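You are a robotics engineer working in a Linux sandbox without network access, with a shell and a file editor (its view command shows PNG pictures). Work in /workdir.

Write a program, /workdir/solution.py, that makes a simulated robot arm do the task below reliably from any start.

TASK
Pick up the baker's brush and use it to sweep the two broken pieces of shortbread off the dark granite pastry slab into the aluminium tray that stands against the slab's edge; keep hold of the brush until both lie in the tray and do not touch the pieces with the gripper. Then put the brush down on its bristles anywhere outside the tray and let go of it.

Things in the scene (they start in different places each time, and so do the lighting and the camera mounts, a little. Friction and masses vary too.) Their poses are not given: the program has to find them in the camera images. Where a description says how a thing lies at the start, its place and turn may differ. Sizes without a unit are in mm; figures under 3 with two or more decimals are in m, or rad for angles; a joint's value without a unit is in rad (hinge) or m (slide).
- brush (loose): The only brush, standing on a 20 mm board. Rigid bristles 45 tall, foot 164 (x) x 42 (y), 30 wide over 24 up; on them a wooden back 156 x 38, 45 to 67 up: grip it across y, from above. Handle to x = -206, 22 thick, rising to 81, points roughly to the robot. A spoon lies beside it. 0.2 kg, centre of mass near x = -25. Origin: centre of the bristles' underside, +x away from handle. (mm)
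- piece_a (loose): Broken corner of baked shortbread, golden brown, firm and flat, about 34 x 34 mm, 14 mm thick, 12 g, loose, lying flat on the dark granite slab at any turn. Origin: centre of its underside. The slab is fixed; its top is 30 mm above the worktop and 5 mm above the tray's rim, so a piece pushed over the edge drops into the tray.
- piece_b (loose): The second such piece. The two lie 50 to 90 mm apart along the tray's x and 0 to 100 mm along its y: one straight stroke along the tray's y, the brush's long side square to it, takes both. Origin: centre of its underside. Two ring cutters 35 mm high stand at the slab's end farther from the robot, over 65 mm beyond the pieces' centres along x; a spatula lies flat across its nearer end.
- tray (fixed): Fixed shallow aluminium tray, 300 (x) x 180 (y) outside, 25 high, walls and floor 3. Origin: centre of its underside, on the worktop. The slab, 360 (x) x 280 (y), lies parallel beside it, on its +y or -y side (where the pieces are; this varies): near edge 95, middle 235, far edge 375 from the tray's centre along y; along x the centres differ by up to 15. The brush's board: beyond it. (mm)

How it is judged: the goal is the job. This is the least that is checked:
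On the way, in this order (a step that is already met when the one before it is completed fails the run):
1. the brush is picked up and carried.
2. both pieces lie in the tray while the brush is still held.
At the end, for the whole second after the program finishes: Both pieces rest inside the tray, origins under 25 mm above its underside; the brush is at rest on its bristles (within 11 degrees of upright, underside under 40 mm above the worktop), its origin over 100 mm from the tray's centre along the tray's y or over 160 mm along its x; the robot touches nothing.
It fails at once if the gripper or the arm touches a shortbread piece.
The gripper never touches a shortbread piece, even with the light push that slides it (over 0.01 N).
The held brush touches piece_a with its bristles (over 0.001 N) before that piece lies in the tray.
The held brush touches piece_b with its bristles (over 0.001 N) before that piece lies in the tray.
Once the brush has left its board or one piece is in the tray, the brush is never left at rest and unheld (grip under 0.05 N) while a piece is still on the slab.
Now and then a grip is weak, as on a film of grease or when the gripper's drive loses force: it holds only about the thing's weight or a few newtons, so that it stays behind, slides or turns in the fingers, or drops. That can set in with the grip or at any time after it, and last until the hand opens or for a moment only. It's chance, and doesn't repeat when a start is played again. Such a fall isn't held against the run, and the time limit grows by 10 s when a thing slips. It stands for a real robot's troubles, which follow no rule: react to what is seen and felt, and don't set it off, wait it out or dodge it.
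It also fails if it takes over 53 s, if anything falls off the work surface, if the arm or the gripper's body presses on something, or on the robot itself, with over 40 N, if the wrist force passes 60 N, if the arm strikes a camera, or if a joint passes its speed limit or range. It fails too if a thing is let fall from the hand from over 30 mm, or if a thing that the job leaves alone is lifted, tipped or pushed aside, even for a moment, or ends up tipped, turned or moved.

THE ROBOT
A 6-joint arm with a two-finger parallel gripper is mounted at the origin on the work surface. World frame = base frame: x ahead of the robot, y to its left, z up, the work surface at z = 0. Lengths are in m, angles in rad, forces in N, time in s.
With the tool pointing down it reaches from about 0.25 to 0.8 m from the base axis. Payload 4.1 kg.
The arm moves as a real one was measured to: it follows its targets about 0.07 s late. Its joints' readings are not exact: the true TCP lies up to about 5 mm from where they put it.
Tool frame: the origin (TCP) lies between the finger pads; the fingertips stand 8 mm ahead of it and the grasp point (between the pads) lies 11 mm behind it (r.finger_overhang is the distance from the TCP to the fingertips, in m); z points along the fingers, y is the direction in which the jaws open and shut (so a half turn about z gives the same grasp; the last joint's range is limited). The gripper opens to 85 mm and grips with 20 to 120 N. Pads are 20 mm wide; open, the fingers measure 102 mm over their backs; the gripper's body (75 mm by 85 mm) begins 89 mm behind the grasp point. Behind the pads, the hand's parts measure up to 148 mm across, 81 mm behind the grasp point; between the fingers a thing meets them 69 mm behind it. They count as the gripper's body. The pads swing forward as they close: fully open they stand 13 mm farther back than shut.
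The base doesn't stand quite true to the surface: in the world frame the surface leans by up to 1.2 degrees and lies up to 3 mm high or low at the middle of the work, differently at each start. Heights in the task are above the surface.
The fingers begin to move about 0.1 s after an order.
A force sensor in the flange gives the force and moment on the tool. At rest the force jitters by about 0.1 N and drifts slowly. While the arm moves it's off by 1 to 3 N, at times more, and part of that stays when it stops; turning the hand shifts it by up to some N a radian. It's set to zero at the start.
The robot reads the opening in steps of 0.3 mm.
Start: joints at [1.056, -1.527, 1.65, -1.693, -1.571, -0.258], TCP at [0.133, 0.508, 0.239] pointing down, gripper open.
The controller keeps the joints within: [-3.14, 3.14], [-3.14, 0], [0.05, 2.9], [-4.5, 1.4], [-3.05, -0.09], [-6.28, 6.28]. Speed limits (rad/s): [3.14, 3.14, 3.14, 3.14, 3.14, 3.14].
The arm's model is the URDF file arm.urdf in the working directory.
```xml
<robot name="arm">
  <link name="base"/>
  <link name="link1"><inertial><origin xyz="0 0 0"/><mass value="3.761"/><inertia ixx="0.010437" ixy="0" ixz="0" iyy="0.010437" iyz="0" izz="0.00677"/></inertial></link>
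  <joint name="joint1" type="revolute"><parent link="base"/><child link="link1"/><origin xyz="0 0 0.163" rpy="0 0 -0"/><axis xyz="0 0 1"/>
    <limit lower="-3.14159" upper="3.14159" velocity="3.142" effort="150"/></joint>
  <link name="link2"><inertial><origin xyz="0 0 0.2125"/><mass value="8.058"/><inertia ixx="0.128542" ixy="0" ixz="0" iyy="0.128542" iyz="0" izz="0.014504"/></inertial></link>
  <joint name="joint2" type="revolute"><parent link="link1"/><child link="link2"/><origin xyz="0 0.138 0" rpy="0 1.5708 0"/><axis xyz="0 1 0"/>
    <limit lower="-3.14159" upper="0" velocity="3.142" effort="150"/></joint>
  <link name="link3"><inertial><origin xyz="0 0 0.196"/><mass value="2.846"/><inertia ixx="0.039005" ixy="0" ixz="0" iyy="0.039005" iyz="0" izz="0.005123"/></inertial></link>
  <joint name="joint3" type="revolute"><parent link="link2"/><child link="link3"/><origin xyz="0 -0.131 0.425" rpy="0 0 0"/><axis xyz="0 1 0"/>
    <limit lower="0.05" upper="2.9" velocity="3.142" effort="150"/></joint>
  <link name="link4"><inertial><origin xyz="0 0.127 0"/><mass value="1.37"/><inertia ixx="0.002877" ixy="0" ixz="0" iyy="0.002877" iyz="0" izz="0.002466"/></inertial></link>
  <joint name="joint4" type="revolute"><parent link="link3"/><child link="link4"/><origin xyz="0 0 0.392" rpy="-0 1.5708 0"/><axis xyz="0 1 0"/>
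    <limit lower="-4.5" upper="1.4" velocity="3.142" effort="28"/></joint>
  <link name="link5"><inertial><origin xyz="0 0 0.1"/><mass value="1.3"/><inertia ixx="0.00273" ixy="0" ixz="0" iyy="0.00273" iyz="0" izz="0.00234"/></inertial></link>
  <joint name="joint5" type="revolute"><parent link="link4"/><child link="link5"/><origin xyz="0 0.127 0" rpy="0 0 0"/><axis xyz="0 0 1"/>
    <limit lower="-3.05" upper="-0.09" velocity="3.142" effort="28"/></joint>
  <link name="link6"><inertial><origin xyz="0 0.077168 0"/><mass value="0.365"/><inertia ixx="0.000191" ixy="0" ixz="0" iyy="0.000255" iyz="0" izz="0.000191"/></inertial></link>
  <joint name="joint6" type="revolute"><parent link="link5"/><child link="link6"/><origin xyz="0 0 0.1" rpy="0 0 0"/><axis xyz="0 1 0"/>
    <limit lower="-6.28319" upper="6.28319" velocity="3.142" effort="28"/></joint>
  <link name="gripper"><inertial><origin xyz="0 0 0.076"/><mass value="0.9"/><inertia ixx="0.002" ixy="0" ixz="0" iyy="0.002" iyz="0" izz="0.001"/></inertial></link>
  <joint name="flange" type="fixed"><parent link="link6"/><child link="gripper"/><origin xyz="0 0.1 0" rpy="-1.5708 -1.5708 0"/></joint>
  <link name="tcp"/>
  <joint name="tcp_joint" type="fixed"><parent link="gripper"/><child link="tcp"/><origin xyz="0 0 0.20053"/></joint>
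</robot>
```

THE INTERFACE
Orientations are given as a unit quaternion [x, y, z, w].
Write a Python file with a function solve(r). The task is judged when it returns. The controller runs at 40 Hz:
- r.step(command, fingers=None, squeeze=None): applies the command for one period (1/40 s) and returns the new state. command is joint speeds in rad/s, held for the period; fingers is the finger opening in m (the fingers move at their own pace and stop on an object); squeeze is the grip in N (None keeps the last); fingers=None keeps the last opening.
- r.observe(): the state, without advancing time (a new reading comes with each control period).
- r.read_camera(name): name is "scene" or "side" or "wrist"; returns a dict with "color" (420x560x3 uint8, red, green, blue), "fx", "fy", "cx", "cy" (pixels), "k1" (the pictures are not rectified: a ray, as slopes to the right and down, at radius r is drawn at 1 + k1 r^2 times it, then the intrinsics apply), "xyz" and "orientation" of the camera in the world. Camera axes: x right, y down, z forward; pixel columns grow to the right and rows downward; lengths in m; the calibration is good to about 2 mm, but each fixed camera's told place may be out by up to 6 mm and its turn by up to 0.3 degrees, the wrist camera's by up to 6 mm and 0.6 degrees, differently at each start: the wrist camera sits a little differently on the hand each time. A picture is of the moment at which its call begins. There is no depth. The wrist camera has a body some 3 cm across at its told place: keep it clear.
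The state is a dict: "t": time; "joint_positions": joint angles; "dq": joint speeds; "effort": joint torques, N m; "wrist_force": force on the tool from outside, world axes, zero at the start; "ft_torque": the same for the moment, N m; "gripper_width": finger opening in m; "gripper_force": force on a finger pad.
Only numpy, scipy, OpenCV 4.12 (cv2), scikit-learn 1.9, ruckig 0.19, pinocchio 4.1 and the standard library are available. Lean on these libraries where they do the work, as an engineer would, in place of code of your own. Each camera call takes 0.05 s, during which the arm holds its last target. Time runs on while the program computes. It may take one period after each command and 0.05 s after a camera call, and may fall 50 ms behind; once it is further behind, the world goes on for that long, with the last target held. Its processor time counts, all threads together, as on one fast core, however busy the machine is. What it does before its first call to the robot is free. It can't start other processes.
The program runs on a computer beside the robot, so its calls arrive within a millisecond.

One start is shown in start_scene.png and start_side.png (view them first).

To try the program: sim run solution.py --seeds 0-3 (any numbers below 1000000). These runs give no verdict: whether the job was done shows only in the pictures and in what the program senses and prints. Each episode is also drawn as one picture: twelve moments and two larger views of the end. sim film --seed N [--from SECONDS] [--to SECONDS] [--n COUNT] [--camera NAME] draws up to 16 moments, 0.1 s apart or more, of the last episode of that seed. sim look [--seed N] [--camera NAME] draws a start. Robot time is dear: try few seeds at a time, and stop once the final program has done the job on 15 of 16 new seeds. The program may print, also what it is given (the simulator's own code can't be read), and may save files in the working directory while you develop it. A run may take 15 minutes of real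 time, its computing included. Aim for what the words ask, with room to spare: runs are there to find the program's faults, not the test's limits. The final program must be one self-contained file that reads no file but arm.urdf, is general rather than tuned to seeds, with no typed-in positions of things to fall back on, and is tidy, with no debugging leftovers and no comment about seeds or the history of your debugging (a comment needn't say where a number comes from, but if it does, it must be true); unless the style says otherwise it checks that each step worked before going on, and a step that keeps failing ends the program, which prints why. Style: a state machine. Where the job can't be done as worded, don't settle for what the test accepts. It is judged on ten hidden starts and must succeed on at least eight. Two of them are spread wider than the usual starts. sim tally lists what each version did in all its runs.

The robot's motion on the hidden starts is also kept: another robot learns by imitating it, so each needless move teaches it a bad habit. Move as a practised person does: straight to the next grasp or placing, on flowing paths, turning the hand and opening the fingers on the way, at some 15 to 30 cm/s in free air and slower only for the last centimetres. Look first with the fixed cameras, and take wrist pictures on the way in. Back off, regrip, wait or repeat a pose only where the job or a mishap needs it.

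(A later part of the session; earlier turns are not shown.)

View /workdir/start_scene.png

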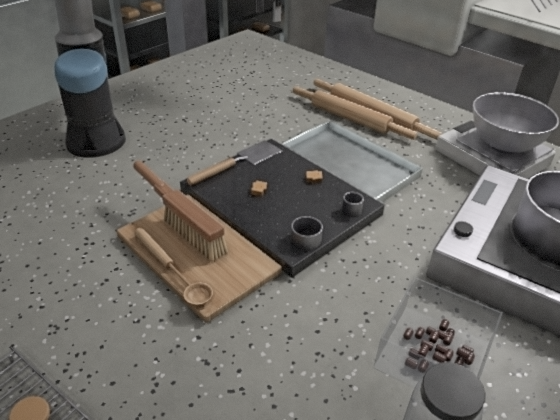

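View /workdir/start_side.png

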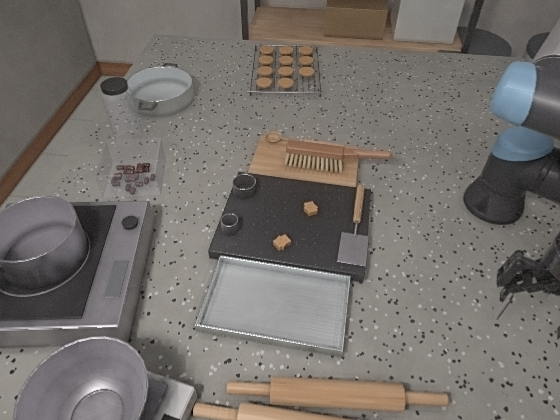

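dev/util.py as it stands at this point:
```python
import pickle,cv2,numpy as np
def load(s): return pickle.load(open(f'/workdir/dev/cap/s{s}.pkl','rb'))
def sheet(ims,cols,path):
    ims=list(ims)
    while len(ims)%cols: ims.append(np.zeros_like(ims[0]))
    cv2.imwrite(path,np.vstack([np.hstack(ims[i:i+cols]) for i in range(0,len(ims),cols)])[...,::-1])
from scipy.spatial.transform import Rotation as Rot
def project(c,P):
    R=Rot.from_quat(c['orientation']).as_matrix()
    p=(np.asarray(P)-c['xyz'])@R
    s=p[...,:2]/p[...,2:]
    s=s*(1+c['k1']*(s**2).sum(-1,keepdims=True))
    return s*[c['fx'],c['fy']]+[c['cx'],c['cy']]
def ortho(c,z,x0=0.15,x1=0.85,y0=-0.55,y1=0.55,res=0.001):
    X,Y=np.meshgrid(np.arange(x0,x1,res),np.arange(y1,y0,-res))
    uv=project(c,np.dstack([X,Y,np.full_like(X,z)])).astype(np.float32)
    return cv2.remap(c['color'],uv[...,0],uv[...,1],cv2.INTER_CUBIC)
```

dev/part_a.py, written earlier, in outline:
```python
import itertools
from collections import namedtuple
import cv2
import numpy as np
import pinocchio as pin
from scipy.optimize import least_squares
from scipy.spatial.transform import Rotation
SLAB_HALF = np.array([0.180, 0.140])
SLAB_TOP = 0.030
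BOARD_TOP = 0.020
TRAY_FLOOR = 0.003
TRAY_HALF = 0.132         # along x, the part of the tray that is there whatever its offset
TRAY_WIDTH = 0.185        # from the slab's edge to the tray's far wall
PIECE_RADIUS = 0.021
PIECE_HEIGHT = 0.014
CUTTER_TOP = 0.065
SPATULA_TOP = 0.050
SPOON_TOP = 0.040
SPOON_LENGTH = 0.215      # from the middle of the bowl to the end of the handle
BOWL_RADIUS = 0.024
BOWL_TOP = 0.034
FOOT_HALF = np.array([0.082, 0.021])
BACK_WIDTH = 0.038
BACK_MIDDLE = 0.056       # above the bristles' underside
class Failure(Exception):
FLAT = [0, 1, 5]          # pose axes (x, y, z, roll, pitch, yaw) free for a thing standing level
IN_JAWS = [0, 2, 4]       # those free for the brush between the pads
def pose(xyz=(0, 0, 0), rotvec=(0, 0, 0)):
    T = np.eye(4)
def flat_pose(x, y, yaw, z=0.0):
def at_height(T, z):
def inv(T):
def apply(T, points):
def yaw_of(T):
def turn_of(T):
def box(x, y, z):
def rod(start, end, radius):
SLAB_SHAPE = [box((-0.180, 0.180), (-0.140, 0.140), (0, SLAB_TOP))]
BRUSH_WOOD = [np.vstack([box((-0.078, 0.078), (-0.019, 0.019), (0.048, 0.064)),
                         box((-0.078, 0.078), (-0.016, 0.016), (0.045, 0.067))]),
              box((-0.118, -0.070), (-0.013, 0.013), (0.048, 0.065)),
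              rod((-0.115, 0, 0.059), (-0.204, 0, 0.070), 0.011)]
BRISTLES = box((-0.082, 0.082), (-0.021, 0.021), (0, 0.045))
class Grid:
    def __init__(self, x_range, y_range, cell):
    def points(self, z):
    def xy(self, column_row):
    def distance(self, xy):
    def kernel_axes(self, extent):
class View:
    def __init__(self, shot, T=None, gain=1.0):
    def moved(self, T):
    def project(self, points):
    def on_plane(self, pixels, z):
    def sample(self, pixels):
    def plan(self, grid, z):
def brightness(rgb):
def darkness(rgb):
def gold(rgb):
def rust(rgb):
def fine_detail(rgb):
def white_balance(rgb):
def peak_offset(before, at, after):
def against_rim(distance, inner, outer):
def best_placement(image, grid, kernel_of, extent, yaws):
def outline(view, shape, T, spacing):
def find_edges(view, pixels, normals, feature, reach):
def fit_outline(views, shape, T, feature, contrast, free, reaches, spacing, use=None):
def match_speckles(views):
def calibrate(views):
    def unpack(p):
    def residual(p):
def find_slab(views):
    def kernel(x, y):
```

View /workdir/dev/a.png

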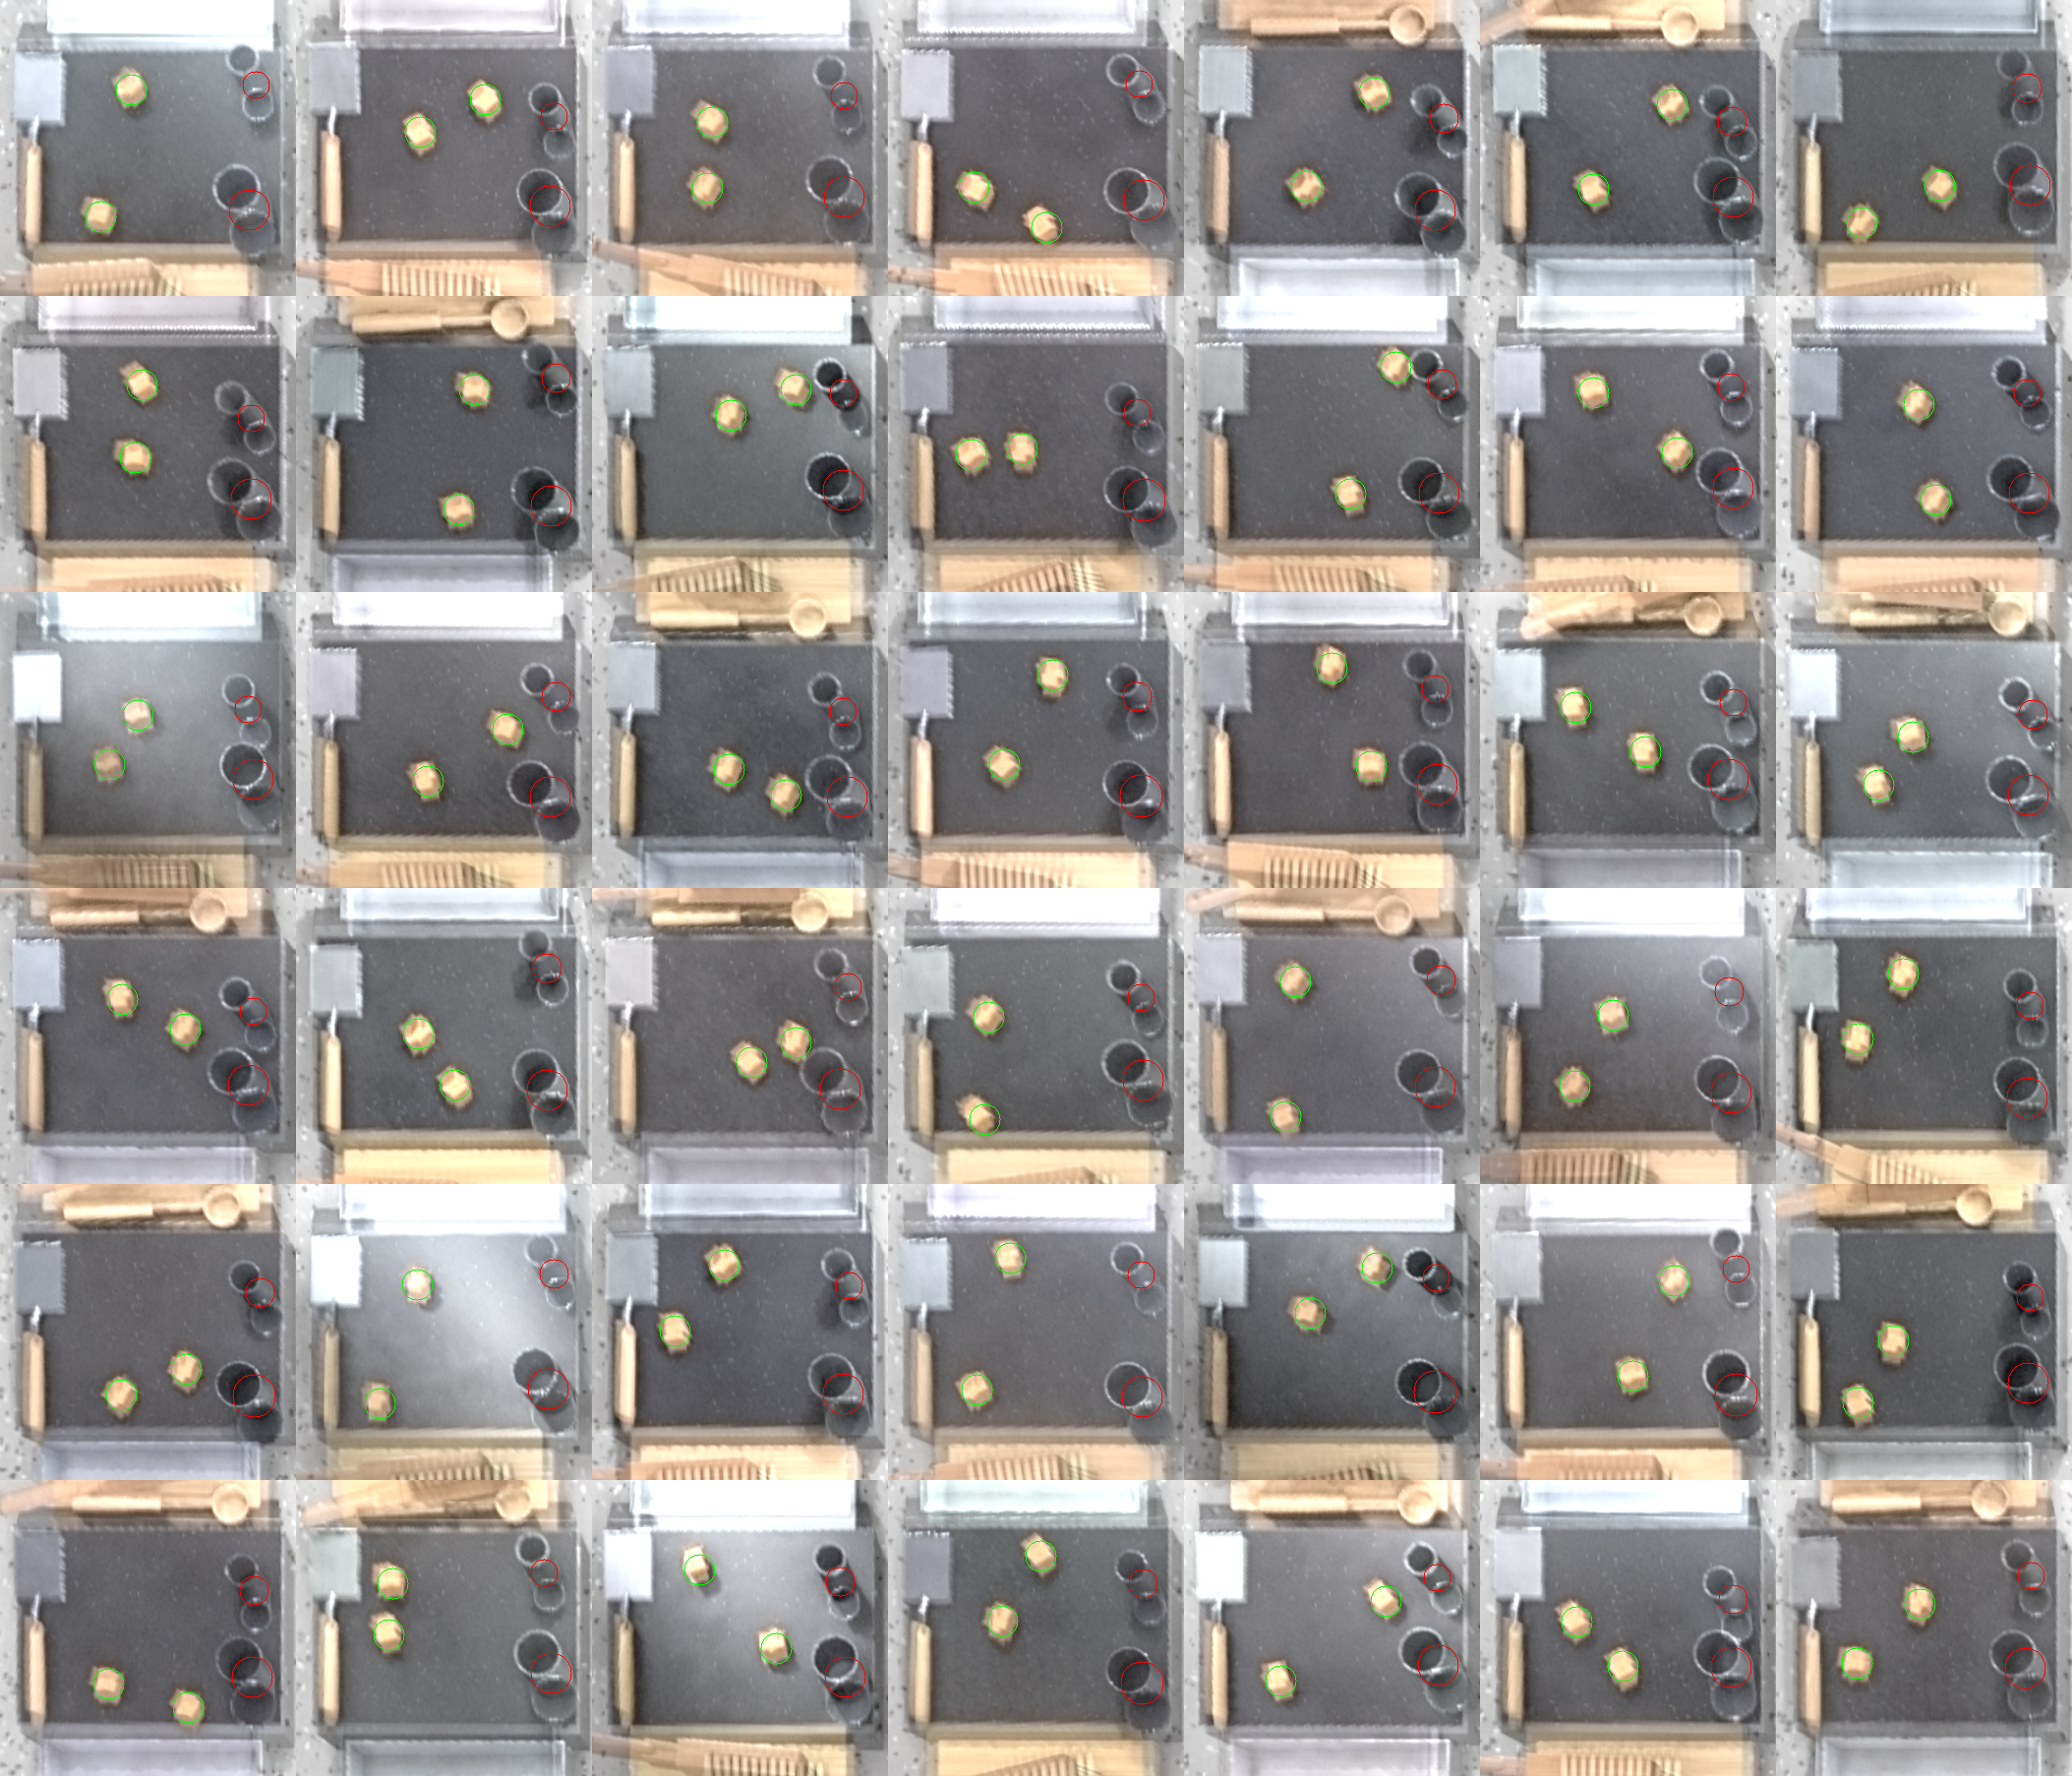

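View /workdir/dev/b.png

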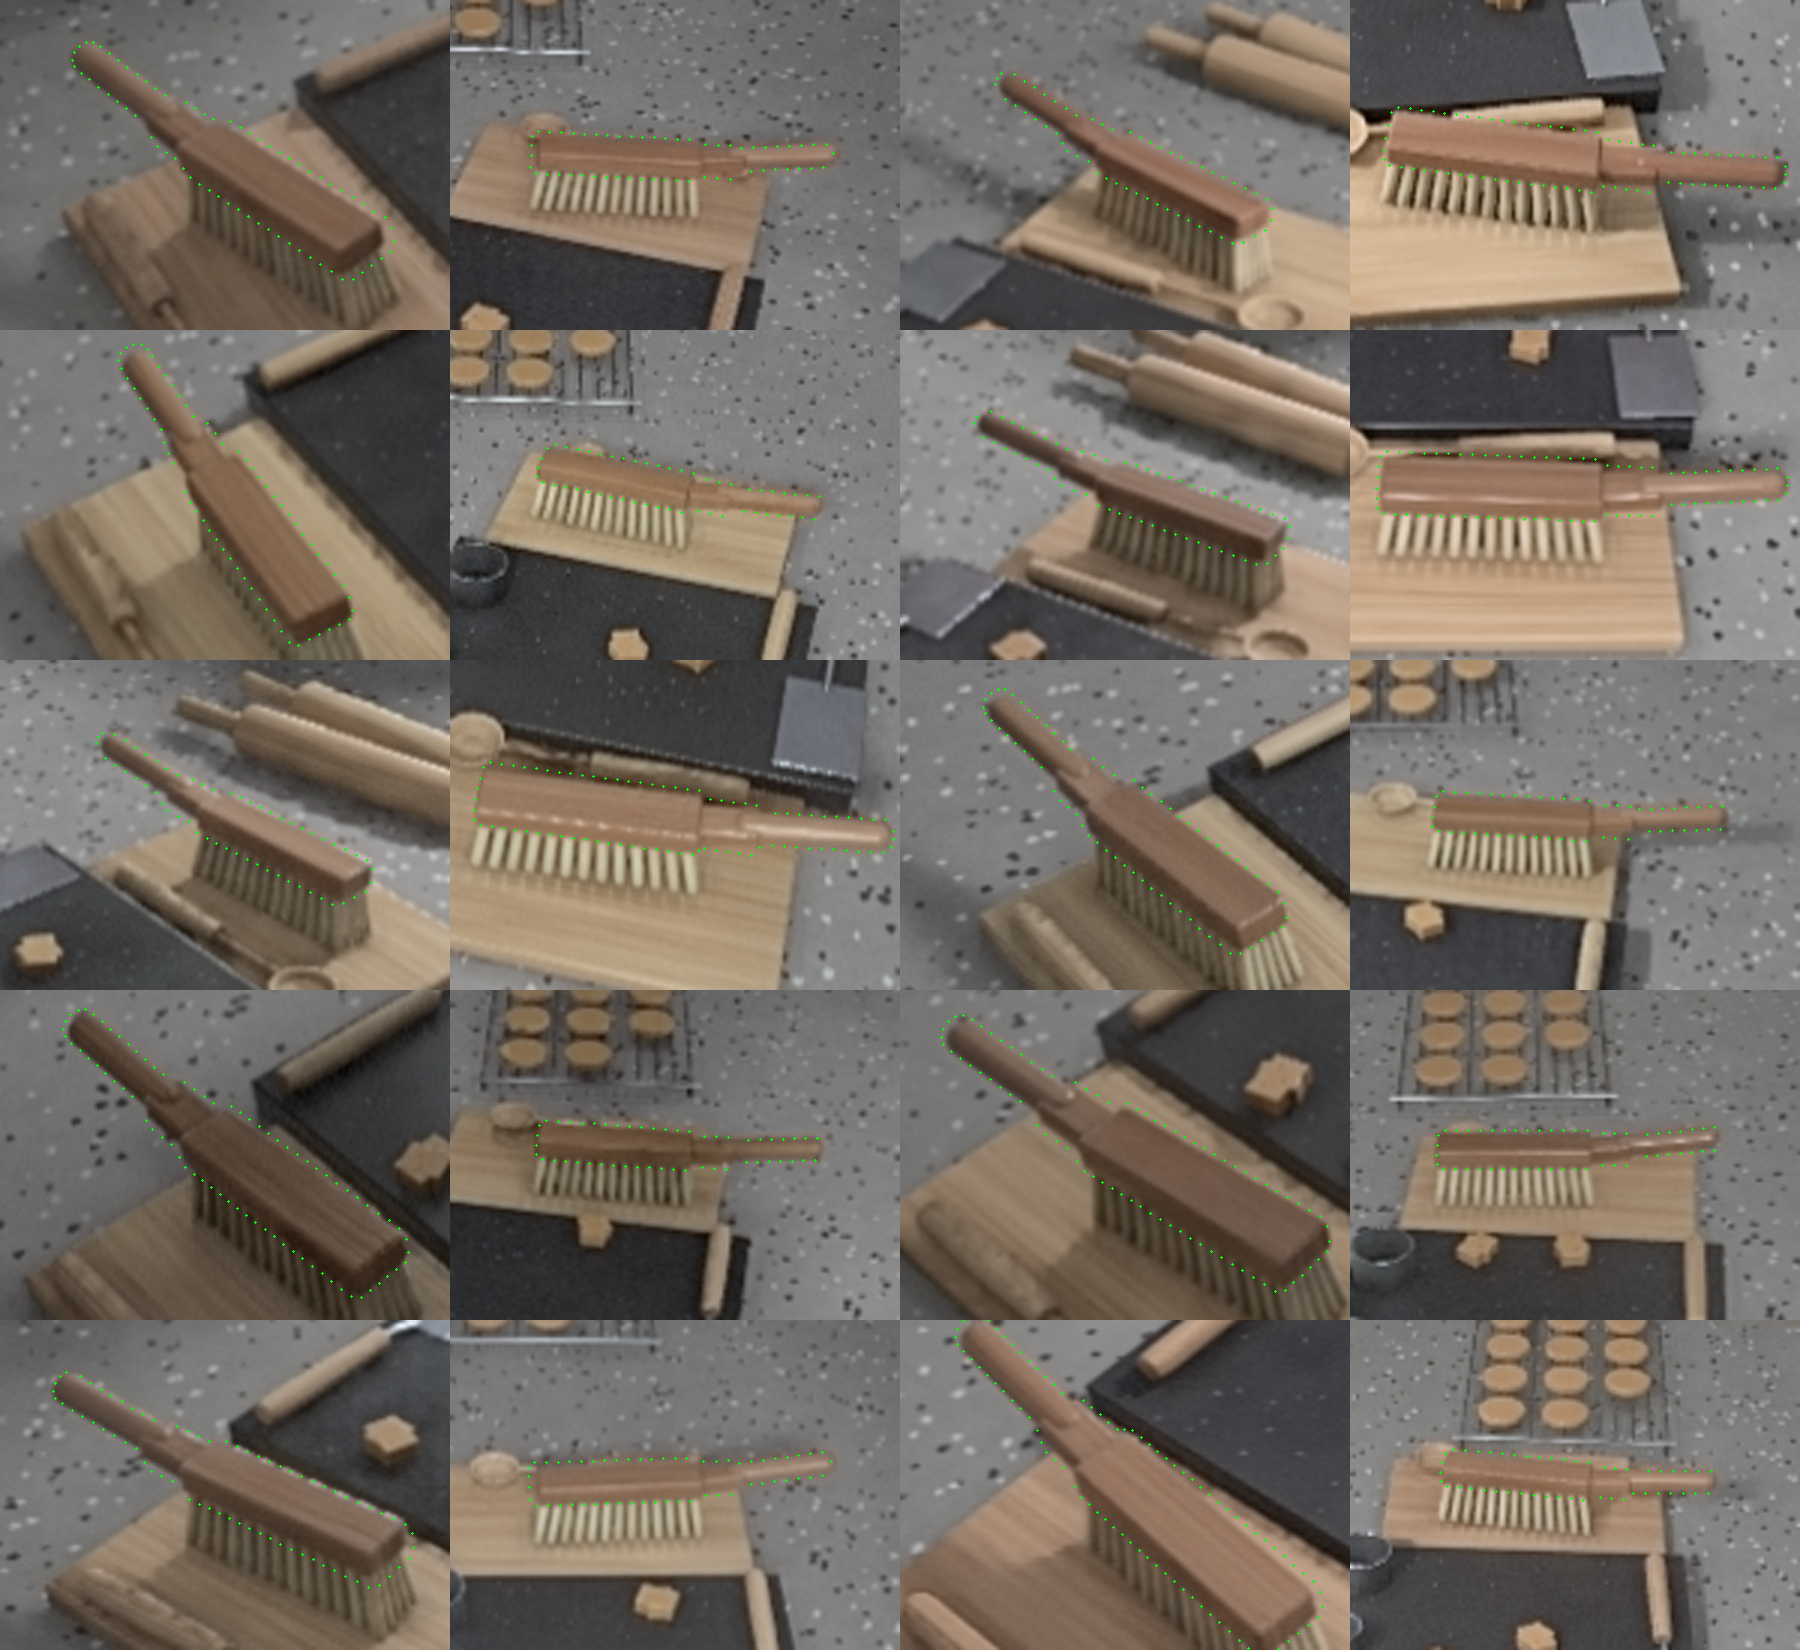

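```bash
cd /workdir/dev; cat > t6.py <<'E'
from util import load,sheet
from part_a import *
A=[]
for s in (6,22,37,11):
    d=load(s)
    W,vs=calibrate([View(d[n]) for n in ('scene','side')]); slab=find_slab(vs); vs=[v.moved(inv(slab)@v.T) for v in vs]
    g=Grid((-0.2,0.2),(-0.2,0.2),0.001)
    for v in vs:
        p=v.plan(g,0.04); A+= [np.clip(p,0,255).astype(np.uint8)[::-1],cv2.applyColorMap(np.clip(gold(p)*2.5+50,0,255).astype(np.uint8),cv2.COLORMAP_TURBO)[::-1,:,::-1]]
    for q in {6:[(-21,73),(-30,-113)],22:[(-52,-34),(-14,33)],37:[(-87,-97),(-36,63)],11:[(-80,-55)]}[s]:
        p=vs[0].plan(g,0.044); print(s,p[q[1]+200,q[0]+200],p[q[1]+200,q[0]+245])
sheet(A,4,'a.png')
E
python t6.py
```

View /workdir/dev/a.png

```text
6 [174.67743 165.88506 155.975  ] [158.18011 163.86208 166.16945]
6 [126.15592  106.2069    83.594444] [66.95969 67.77012 69.32222]
22 [134.69885  120.258896 108.72581 ] [117.00119  119.25674  121.935486]
22 [184.84222 177.38187 171.7258 ] [143.54768 147.31714 151.40323]
37 [141.95804 123.      104.15874] [94.965034 96.       99.05292 ]
37 [187.97202 179.      173.59789] [186.01398 191.      197.08467]
11 [181.01949 145.28954 112.776  ] [50.448055 47.766422 51.816   ]
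```

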